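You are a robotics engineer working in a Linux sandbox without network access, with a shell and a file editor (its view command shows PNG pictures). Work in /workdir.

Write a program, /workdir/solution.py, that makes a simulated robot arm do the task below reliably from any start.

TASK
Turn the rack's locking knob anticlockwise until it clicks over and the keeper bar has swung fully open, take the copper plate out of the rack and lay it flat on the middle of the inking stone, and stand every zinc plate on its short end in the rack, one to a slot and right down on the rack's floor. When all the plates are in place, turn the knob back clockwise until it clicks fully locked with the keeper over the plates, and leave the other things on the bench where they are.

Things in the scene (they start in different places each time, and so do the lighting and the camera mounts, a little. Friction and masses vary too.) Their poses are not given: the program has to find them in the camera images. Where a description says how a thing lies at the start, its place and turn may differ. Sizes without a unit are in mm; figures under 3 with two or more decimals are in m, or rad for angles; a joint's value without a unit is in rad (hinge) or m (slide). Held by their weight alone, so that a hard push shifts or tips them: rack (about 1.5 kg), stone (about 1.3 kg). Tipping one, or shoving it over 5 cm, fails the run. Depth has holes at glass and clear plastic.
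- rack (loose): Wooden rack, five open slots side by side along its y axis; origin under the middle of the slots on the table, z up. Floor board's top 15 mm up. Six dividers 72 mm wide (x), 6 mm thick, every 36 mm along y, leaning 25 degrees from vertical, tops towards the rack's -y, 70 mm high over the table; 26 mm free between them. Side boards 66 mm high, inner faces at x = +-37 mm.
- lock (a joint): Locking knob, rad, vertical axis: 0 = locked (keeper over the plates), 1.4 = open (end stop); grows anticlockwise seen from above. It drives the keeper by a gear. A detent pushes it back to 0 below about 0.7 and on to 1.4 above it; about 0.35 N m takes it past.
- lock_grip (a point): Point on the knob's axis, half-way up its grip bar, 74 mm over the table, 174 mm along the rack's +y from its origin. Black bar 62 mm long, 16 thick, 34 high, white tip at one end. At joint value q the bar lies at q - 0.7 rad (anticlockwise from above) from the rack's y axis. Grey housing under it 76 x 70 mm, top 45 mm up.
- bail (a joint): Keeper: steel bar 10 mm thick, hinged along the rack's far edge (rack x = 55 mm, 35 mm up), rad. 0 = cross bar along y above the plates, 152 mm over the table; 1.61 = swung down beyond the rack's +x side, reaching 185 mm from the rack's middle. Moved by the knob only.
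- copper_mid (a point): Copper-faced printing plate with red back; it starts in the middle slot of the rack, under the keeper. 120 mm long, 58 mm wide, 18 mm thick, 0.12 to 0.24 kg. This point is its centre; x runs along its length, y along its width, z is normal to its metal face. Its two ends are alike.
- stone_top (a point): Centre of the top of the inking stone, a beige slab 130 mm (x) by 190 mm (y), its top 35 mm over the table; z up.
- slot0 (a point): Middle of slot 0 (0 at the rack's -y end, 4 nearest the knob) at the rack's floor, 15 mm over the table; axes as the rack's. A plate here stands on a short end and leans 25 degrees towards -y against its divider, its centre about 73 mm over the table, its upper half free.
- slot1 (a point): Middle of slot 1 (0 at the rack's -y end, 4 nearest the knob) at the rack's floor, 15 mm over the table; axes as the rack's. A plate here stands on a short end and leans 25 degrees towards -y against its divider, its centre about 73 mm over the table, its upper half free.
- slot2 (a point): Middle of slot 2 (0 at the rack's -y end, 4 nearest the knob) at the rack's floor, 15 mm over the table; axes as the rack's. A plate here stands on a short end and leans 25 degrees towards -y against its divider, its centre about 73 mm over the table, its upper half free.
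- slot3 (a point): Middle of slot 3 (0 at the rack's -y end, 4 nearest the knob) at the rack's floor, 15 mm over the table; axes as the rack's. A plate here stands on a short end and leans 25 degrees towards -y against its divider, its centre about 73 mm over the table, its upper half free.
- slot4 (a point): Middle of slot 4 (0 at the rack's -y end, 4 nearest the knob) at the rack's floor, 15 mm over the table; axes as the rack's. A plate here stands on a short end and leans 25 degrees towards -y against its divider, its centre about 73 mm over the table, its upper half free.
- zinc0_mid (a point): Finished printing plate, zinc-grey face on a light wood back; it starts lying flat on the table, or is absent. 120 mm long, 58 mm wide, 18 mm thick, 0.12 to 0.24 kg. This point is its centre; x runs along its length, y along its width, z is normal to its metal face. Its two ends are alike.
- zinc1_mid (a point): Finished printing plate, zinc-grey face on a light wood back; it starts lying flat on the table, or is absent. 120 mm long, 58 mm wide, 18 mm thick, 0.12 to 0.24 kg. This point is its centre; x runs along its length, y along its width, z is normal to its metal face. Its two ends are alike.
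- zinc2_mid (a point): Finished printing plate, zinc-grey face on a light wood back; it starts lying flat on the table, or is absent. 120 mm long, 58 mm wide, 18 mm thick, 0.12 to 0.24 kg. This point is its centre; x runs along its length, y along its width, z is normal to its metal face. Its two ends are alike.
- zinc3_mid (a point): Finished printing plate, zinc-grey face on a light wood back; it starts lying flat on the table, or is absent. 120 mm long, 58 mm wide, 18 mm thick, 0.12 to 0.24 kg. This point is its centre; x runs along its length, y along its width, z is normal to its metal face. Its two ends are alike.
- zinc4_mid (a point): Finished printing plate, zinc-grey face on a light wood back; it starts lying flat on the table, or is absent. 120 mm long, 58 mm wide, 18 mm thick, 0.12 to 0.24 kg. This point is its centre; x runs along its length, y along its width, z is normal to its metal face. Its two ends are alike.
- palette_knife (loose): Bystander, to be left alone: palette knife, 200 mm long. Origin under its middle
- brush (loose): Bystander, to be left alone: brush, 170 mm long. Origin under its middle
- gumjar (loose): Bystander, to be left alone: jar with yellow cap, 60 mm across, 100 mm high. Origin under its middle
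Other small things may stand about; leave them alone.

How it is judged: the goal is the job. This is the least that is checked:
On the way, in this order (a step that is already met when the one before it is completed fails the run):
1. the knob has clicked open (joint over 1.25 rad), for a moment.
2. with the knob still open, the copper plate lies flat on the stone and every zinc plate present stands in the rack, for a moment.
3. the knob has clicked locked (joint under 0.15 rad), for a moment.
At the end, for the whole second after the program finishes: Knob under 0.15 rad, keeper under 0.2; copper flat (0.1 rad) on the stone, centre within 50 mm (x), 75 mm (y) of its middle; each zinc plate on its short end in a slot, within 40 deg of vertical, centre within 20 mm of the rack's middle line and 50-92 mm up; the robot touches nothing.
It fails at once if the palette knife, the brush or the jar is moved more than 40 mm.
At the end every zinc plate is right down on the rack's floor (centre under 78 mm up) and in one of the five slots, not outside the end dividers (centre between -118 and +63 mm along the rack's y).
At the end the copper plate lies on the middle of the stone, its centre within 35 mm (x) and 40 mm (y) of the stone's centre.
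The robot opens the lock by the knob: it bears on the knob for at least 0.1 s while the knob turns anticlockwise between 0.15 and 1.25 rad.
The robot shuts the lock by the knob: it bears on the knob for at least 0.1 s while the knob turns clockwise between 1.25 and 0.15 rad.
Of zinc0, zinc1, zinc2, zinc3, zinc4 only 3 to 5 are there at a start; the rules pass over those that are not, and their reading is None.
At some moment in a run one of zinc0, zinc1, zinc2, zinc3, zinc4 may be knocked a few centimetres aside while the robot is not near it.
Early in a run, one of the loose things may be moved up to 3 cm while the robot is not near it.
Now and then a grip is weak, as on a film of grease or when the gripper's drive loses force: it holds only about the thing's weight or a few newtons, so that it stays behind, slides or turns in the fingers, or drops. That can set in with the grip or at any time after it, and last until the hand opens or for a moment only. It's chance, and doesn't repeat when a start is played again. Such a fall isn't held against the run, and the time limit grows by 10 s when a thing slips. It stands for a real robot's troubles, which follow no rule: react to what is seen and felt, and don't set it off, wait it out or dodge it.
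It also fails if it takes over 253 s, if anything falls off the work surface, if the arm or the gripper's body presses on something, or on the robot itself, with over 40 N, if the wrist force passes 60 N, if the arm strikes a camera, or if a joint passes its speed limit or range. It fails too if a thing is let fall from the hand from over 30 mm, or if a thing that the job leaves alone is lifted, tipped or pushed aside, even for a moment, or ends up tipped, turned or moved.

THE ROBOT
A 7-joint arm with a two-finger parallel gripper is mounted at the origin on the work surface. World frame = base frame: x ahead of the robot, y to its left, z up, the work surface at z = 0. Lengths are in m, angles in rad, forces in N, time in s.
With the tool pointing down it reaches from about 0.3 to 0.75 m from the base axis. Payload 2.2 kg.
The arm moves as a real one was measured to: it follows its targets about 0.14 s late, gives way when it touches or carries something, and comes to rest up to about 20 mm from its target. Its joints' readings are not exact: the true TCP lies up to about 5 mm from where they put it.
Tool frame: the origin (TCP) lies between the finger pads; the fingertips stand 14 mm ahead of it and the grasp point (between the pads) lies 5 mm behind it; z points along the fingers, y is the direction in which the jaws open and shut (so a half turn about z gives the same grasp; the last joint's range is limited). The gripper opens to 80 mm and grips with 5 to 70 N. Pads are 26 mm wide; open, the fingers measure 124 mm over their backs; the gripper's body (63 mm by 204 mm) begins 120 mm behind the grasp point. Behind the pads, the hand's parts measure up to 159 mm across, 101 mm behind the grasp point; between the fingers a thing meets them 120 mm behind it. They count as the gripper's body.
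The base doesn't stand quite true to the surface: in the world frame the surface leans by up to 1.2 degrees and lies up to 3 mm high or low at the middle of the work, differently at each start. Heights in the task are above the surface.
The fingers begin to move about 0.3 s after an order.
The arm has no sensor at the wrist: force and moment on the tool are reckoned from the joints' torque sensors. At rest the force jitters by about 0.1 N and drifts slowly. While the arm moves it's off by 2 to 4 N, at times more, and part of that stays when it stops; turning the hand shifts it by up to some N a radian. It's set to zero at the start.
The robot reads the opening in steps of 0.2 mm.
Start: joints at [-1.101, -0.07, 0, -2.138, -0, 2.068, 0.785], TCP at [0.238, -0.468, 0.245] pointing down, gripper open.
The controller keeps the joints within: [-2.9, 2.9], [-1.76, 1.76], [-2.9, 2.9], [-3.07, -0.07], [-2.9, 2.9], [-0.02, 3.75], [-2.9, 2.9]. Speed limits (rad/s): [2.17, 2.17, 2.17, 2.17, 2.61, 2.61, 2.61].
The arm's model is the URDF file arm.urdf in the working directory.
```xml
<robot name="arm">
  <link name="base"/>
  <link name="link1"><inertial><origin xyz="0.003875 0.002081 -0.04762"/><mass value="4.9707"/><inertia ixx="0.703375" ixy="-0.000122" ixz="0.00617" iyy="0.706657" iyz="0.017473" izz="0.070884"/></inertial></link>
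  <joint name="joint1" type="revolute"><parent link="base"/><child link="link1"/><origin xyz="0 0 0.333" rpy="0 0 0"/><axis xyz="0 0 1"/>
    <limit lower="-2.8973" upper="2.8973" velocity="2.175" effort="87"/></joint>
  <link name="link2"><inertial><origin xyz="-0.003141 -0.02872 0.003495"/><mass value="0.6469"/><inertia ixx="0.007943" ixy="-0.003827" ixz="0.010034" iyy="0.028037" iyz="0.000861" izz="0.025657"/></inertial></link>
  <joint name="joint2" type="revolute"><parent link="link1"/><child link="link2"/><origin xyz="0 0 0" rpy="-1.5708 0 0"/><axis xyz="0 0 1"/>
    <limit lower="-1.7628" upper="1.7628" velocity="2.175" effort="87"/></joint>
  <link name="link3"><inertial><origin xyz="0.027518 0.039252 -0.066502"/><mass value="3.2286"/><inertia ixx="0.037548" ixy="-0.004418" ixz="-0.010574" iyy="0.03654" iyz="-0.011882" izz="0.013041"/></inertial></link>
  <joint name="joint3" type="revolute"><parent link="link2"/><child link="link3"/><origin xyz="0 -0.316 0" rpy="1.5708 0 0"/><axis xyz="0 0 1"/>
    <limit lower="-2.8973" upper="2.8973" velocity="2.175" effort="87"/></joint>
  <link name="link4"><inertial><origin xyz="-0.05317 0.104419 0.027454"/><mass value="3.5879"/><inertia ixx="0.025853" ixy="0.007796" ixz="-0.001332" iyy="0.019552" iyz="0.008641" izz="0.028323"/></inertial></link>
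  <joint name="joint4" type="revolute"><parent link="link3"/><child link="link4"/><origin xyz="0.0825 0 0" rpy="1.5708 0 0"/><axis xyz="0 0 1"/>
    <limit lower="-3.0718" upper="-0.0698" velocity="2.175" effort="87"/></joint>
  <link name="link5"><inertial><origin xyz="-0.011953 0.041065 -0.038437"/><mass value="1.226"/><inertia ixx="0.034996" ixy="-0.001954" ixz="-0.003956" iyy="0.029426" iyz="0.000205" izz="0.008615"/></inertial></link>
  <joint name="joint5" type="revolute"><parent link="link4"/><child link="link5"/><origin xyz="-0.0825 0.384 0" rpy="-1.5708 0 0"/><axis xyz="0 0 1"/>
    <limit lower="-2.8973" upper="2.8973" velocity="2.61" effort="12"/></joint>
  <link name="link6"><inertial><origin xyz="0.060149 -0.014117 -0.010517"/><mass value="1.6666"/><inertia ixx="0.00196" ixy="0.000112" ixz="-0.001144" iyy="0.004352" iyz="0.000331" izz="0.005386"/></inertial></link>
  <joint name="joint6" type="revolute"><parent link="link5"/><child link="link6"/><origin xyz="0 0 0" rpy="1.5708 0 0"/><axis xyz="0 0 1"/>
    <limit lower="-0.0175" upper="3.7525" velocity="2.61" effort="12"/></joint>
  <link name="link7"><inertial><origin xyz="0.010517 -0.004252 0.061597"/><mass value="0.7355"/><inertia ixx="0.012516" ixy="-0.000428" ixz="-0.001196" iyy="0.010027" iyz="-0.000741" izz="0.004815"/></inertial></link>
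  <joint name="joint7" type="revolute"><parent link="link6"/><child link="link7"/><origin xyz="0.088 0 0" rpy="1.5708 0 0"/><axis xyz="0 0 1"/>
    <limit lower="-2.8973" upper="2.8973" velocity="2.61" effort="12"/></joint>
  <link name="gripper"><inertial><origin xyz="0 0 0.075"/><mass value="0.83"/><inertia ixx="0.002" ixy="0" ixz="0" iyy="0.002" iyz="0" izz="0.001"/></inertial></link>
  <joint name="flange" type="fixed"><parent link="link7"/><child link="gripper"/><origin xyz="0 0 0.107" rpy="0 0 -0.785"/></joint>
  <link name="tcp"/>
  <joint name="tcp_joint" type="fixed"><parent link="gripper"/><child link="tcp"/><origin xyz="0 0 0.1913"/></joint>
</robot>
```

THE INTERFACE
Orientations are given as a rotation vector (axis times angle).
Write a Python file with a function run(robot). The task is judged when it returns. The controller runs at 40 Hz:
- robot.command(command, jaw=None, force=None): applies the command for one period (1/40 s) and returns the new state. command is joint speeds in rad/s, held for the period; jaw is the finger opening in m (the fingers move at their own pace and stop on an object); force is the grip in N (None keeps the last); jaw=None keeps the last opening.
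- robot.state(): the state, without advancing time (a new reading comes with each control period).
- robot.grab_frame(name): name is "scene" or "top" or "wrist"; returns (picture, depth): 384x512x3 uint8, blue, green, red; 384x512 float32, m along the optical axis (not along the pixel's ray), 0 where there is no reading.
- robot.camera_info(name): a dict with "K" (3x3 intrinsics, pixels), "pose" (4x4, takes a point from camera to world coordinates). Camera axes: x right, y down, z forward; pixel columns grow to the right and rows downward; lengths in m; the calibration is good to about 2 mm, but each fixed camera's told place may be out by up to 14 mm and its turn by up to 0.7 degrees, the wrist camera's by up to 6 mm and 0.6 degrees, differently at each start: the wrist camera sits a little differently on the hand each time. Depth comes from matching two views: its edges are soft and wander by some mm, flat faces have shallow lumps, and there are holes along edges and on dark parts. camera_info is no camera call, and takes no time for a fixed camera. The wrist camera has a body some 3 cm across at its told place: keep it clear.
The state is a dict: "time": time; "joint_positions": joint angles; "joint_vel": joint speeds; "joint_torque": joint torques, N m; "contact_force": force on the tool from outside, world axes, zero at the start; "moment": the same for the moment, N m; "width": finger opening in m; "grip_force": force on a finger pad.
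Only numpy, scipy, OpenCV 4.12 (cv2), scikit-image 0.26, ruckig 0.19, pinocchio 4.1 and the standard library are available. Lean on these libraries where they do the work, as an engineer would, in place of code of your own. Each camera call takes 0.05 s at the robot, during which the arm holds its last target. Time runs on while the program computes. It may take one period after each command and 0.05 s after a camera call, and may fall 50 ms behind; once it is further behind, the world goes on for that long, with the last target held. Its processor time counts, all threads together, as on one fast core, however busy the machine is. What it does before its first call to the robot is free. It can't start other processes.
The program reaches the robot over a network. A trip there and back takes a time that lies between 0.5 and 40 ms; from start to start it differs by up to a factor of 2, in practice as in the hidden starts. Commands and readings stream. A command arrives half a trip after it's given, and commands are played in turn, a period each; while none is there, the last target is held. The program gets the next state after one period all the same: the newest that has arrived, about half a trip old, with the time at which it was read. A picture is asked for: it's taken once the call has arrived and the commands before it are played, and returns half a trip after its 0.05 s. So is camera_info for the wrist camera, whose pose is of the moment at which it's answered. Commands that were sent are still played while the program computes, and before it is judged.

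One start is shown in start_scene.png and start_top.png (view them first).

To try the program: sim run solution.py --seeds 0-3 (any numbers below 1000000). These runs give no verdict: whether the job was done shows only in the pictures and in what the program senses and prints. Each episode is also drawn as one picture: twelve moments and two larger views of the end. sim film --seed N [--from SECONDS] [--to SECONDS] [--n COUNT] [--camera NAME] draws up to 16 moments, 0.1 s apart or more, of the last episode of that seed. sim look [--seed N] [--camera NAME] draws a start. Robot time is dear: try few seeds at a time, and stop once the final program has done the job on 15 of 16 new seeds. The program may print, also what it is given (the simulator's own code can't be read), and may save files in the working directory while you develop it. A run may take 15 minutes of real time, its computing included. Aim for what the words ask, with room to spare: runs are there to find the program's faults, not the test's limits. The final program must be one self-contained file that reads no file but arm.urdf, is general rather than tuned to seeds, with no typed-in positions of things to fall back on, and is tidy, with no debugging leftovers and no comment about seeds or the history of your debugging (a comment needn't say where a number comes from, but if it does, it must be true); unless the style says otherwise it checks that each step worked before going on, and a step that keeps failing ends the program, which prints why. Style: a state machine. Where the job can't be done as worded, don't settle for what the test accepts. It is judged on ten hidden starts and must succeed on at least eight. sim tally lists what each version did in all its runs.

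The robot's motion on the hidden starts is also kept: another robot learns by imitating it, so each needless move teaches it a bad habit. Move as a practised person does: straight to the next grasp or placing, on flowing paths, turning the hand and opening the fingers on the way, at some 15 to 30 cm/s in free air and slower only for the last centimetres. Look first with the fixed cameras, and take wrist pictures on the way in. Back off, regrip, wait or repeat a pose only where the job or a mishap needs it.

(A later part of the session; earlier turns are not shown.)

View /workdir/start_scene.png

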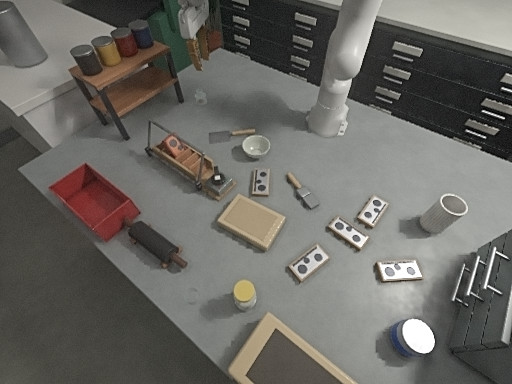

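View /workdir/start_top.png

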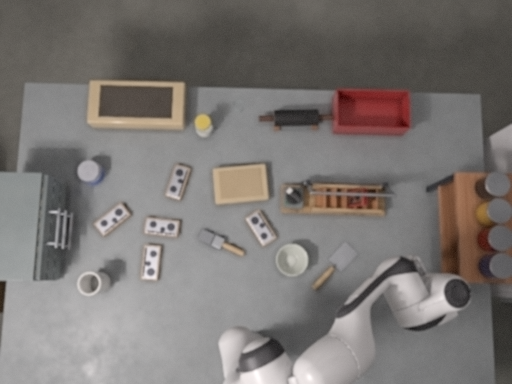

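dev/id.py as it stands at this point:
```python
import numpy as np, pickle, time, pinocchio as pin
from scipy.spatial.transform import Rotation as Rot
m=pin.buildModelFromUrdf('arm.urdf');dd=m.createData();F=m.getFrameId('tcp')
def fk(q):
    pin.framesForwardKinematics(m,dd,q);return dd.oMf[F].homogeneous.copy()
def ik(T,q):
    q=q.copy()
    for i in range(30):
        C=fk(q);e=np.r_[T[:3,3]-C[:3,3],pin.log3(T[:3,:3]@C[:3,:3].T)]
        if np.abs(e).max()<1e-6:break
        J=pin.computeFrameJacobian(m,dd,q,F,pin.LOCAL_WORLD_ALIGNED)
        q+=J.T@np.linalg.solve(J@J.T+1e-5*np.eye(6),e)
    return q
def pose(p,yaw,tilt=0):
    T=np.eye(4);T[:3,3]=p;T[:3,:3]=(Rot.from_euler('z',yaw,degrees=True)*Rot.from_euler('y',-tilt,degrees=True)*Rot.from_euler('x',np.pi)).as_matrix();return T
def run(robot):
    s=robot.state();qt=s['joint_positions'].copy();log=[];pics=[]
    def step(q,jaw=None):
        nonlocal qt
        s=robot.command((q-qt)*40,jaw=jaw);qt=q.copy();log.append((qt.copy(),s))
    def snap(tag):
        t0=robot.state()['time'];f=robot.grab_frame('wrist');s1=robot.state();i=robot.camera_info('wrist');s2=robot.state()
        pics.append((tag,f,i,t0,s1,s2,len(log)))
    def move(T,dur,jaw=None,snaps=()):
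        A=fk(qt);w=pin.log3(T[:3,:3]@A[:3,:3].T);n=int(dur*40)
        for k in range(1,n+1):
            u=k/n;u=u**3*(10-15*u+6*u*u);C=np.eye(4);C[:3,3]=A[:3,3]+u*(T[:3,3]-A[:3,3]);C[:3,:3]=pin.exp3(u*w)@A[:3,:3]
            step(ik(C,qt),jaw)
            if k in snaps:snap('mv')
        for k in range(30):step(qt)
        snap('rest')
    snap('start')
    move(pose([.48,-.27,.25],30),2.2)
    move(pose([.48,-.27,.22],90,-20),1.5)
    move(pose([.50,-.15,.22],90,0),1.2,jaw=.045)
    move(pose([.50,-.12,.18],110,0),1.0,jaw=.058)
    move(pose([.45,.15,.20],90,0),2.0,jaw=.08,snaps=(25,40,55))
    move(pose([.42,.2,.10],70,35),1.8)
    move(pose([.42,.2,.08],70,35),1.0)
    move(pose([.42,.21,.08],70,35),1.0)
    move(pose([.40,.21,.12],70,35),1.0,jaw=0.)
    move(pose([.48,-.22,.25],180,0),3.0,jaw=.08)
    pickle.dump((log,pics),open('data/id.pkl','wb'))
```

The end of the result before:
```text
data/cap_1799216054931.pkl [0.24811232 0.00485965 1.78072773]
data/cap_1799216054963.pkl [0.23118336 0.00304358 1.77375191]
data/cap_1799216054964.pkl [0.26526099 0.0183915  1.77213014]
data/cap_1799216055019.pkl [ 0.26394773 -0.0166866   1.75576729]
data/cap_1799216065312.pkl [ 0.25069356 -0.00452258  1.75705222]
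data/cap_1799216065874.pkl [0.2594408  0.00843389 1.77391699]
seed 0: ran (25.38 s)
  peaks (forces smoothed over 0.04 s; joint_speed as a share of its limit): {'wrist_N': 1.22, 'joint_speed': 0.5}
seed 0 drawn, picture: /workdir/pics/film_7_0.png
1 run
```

```bash
cd /workdir; python -c "import matplotlib; print(matplotlib.__version__)"; cat > dev/plot.py <<'E'
import numpy as np, cv2
COL=[(0,0,255),(0,160,0),(255,0,0),(0,160,200),(200,0,200),(160,160,0),(0,0,0)]
def plot(panels,fn,W=1500,H=190):
    out=[]
    for name,t,Y in panels:
        Y=np.asarray(Y,float).reshape(len(t),-1);t=np.asarray(t);im=np.full((H,W,3),255,np.uint8);lo,hi=np.nanmin(Y),np.nanmax(Y)+1e-9
        X=lambda t_:(t_-t[0])/(t[-1]-t[0])*(W-70)+60
        V=lambda y:H-12-(y-lo)/(hi-lo)*(H-24)
        for s in np.arange(np.ceil(t[0]),t[-1],max(1,int((t[-1]-t[0])/30))):
            cv2.line(im,(int(X(s)),0),(int(X(s)),H),(230,230,230));cv2.putText(im,'%d'%s,(int(X(s)),H-2),0,.35,(0,0,0))
        if lo<0<hi:cv2.line(im,(60,int(V(0))),(W,int(V(0))),(180,180,180))
        for k in range(Y.shape[1]):cv2.polylines(im,[np.c_[X(t),V(Y[:,k])].astype(np.int32)],False,COL[k%7],1,cv2.LINE_AA)
        cv2.putText(im,'%.3g'%hi,(0,14),0,.45,(0,0,0));cv2.putText(im,'%.3g'%lo,(0,H-8),0,.45,(0,0,0));cv2.putText(im,name,(0,H//2),0,.45,(0,0,0));im[-1]=0
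        out.append(im)
    cv2.imwrite(fn,np.vstack(out))
E
cat > dev/v3.py <<'E'
import sys;sys.path.insert(0,'dev')
from id import *
from plot import plot
import cv2
log,pics=pickle.load(open('data/id.pkl','rb'))
t=np.array([s['time'] for _,s in log]);qt=np.array([q for q,_ in log]);q=np.array([s['joint_positions'] for _,s in log])
pt=np.array([fk(x)[:3,3] for x in qt]);p=np.array([fk(x)[:3,3] for x in q])
e=q[5:]-qt[:-5]
plot([('vel',t,np.gradient(qt,axis=0)*40),('e raw',t,q-qt),('e lag5 1-4',t[5:],e[:,:4]),('e lag5 5-7',t[5:],e[:,4:]),('p err',t[5:],1000*(p[5:]-pt[:-5])),('F',t,[s['contact_force'] for _,s in log]),('w',t,[s['width'] for _,s in log])],'pics/p.png')
np.set_printoptions(precision=4,suppress=True,linewidth=150)
for tag,f,i,t0,s1,s2,n in pics:
    print(tag,t0,s1['time'],s2['time'],t[min(n,len(t)-1)],(np.linalg.inv(fk(s2['joint_positions']))@i['pose'])[:3,3])
print(np.linalg.inv(fk(pics[0][5]['joint_positions']))@pics[0][2]['pose'])
ims=[p[1][0] for p in pics[1:13]]
cv2.imwrite('pics/w.png',np.vstack([np.hstack(ims[i:i+3]) for i in range(0,12,3)]))
E
python dev/v3.py
```

View /workdir/pics/p.png

View /workdir/pics/w.png

View /workdir/pics/film_7_0.png

```text
start 0.0 0.0583 0.0583 0.0833 [ 0.0684  0.0249 -0.1709]
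rest 3.0083 3.075 3.075 3.1 [ 0.0684  0.0249 -0.1709]
rest 5.325 5.3917 5.3917 5.4167 [ 0.0684  0.0249 -0.1709]
rest 7.3417 7.4083 7.4083 7.4333 [ 0.0684  0.0249 -0.1709]
rest 9.1583 9.225 9.225 9.25 [ 0.0684  0.0249 -0.1709]
mv 9.85 9.9167 9.9167 9.9417 [ 0.0684  0.0249 -0.1709]
mv 10.2917 10.35 10.35 10.375 [ 0.0684  0.0249 -0.1709]
mv 10.725 10.7833 10.7833 10.8083 [ 0.0684  0.0249 -0.1709]
rest 12.1583 12.2167 12.2167 12.2417 [ 0.0684  0.0249 -0.1709]
rest 14.7667 14.825 14.825 14.85 [ 0.0684  0.0249 -0.171 ]
rest 16.575 16.6333 16.6333 16.6583 [ 0.0684  0.0249 -0.1709]
rest 18.3833 18.4417 18.45 18.475 [ 0.0684  0.0249 -0.171 ]
rest 20.2 20.2583 20.2667 20.2917 [ 0.0684  0.0249 -0.171 ]
rest 24.0167 24.075 24.0833 24.0167 [ 0.0684  0.0249 -0.171 ]
[[-0.0004 -0.9723 -0.2336  0.0684]
 [ 1.     -0.0003 -0.0001  0.0249]
 [ 0.0001 -0.2336  0.9723 -0.1709]
 [ 0.      0.      0.      1.    ]]
Traceback (most recent call last):
  File "<string>", line 1, in <module>
    import matplotlib; print(matplotlib.__version__)
    ^^^^^^^^^^^^^^^^^
ModuleNotFoundError: No module named 'matplotlib'
```

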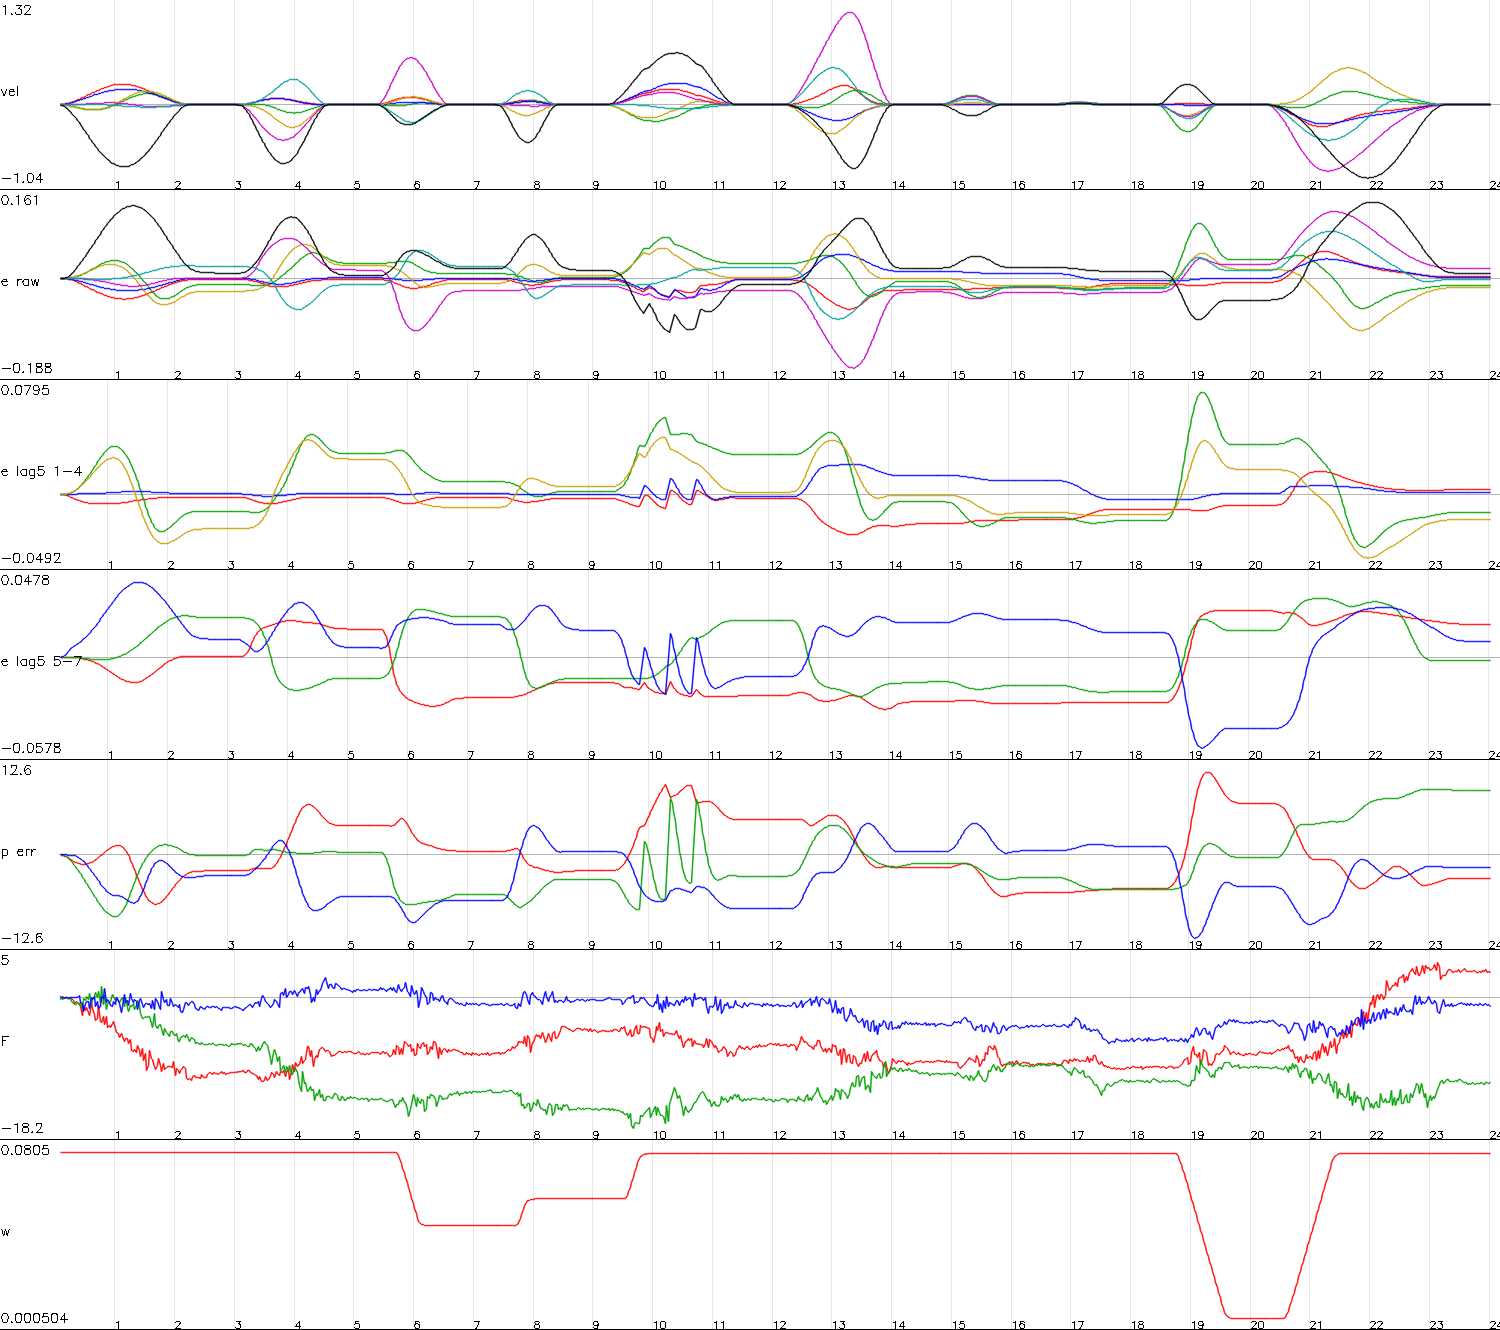

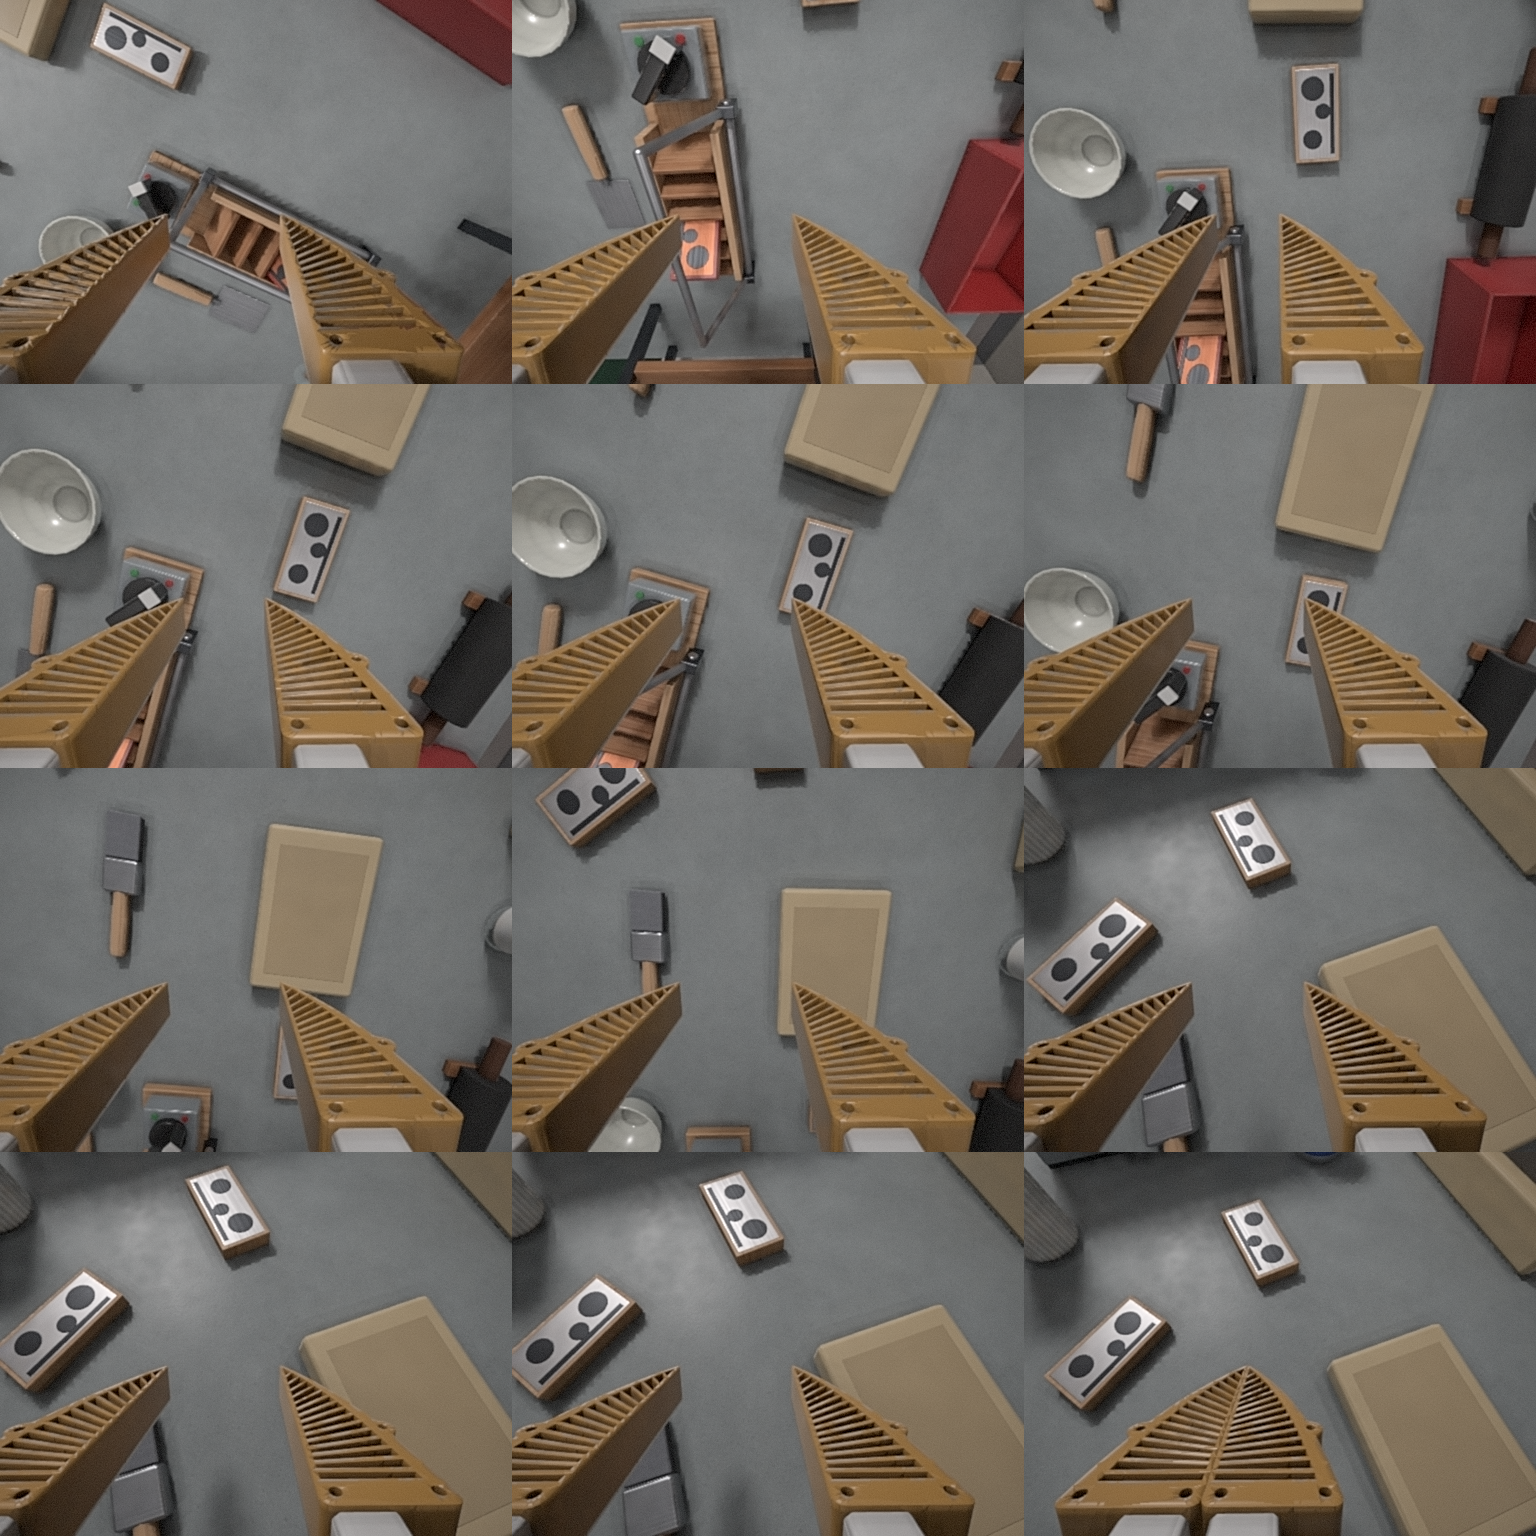

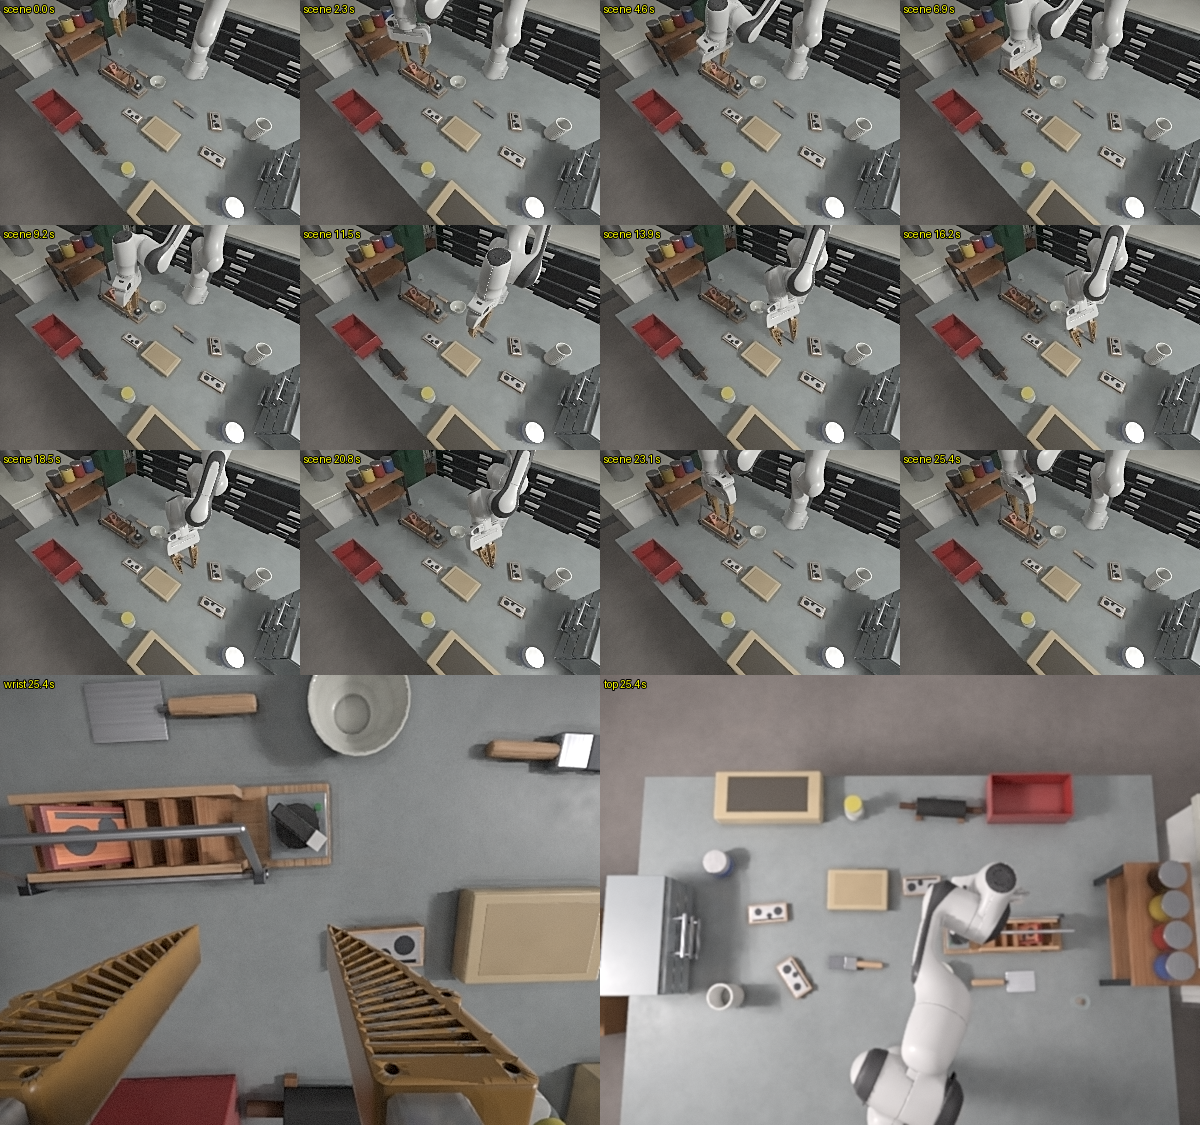

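```bash
cd /workdir; cat > dev/v4.py <<'E'
import sys;sys.path.insert(0,'dev')
from id import *
from plot import plot
import cv2
np.set_printoptions(precision=3,suppress=True,linewidth=150)
log,pics=pickle.load(open('data/id.pkl','rb'))
t=np.array([s['time'] for _,s in log]);qt=np.array([q for q,_ in log]);q=np.array([s['joint_positions'] for _,s in log]);v=np.array([s['joint_vel'] for _,s in log])
Js=np.array([pin.computeFrameJacobian(m,dd,x,m.getFrameId('gripper'),pin.LOCAL_WORLD_ALIGNED) for x in q])
a=np.gradient(v,axis=0)/np.gradient(t)[:,None]
inert=np.array([pin.rnea(m,dd,x,y,z)-pin.computeGeneralizedGravity(m,dd,x) for x,y,z in zip(q,v,a)])
Kq=np.diag([40,30,50,25,35,25,10.]);Kd=np.diag([4,6,5,5,3,2,1.])
from scipy.optimize import least_squares
def res(p,ret=False):
    Kx=np.diag([p[0]]*3+[p[1]]*3);Dx=np.diag([p[2]]*3+[p[3]]*3);lag=p[4]
    qd=np.stack([np.interp(t-lag,t,qt[:,j]) for j in range(7)],1)
    tau=np.einsum('nij,nj->ni',Kq+Js.transpose(0,2,1)@Kx@Js,qd-q)-np.einsum('nij,nj->ni',Kd+Js.transpose(0,2,1)@Dx@Js,v)-inert
    r=[];cs=[]
    for j in range(7):
        k=np.abs(v[:,j])>.03;A=np.c_[np.sign(v[k,j]),v[k,j],np.ones(k.sum())];c=np.linalg.lstsq(A,tau[k,j],rcond=None)[0];r.append(tau[k,j]-A@c);cs.append(np.r_[c,r[-1].std()])
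    if ret:return tau,np.array(cs)
    return np.concatenate(r)
for p0 in ([750,15,37,2,.03],[400,15,37,2,.03]):
    print(res(p0,True)[1])
r=least_squares(res,[750,15,37,2,.03],x_scale=[100,2,5,.3,.01],loss='soft_l1',f_scale=.1);print(r.x);tau,cs=res(r.x,True);print(cs)
plot([('j%d'%j,t,np.c_[tau[:,j],np.tanh(v[:,j]/.02)*cs[j,0]]) for j in range(7)],'pics/p.png')
E
python dev/v4.py
cat > dev/v5.py <<'E'
import sys;sys.path.insert(0,'dev')
from id import *
import cv2
log,pics=pickle.load(open('data/id.pkl','rb'))
def cloud(dep,K,T):
    v,u=np.mgrid[:384,:512]
    P=np.stack([(u-K[0,2])/K[0,0]*dep,(v-K[1,2])/K[1,1]*dep,dep],-1)
    return P@T[:3,:3].T+T[:3,3]
rows=[]
for k in [2,13]:
    tag,(im,dep),i,*_=pics[k];P=cloud(dep,i['K'],i['pose']);ok=dep>0
    c=cv2.applyColorMap(np.clip((P[...,2]+.01)/.17*255,0,255).astype(np.uint8),cv2.COLORMAP_TURBO);c[~ok]=0
    sl=np.s_[:384,60:330] if k==2 else np.s_[60:240,0:330]
    cv2.imwrite('pics/r%d.png'%k,cv2.resize((np.hstack if k==2 else np.vstack)([im[sl],c[sl]]),None,fx=3,fy=3,interpolation=cv2.INTER_CUBIC))
E
python dev/v5.py
```

View /workdir/pics/p.png

View /workdir/pics/r2.png

View /workdir/pics/r13.png

```text
[[ 2.065  8.65  -0.117  1.253]
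 [ 2.434 -1.624 -1.815  0.946]
 [ 1.054 13.656  0.648  0.99 ]
 [ 1.205  7.93   0.859  0.616]
 [ 1.17  -0.123  0.028  0.132]
 [ 0.458 -1.949  0.095  0.31 ]
 [ 0.404 -0.064  0.092  0.039]]
[[ 0.931  0.253 -0.047  0.238]
 [ 1.441 -0.076 -1.011  0.229]
 [ 0.658  0.474 -0.121  0.201]
 [ 0.926  0.127  0.489  0.118]
 [ 1.095 -0.067  0.005  0.053]
 [ 0.489  0.336 -0.053  0.053]
 [ 0.404 -0.064  0.092  0.039]]
[365.784  17.547  29.731   2.137   0.034]
[[ 0.871  0.889  0.033  0.16 ]
 [ 1.37   0.072 -0.972  0.211]
 [ 0.661  0.935 -0.031  0.154]
 [ 0.866  0.361  0.463  0.111]
 [ 1.149 -0.17  -0.025  0.042]
 [ 0.501  0.292 -0.045  0.059]
 [ 0.418  0.026  0.088  0.047]]
```

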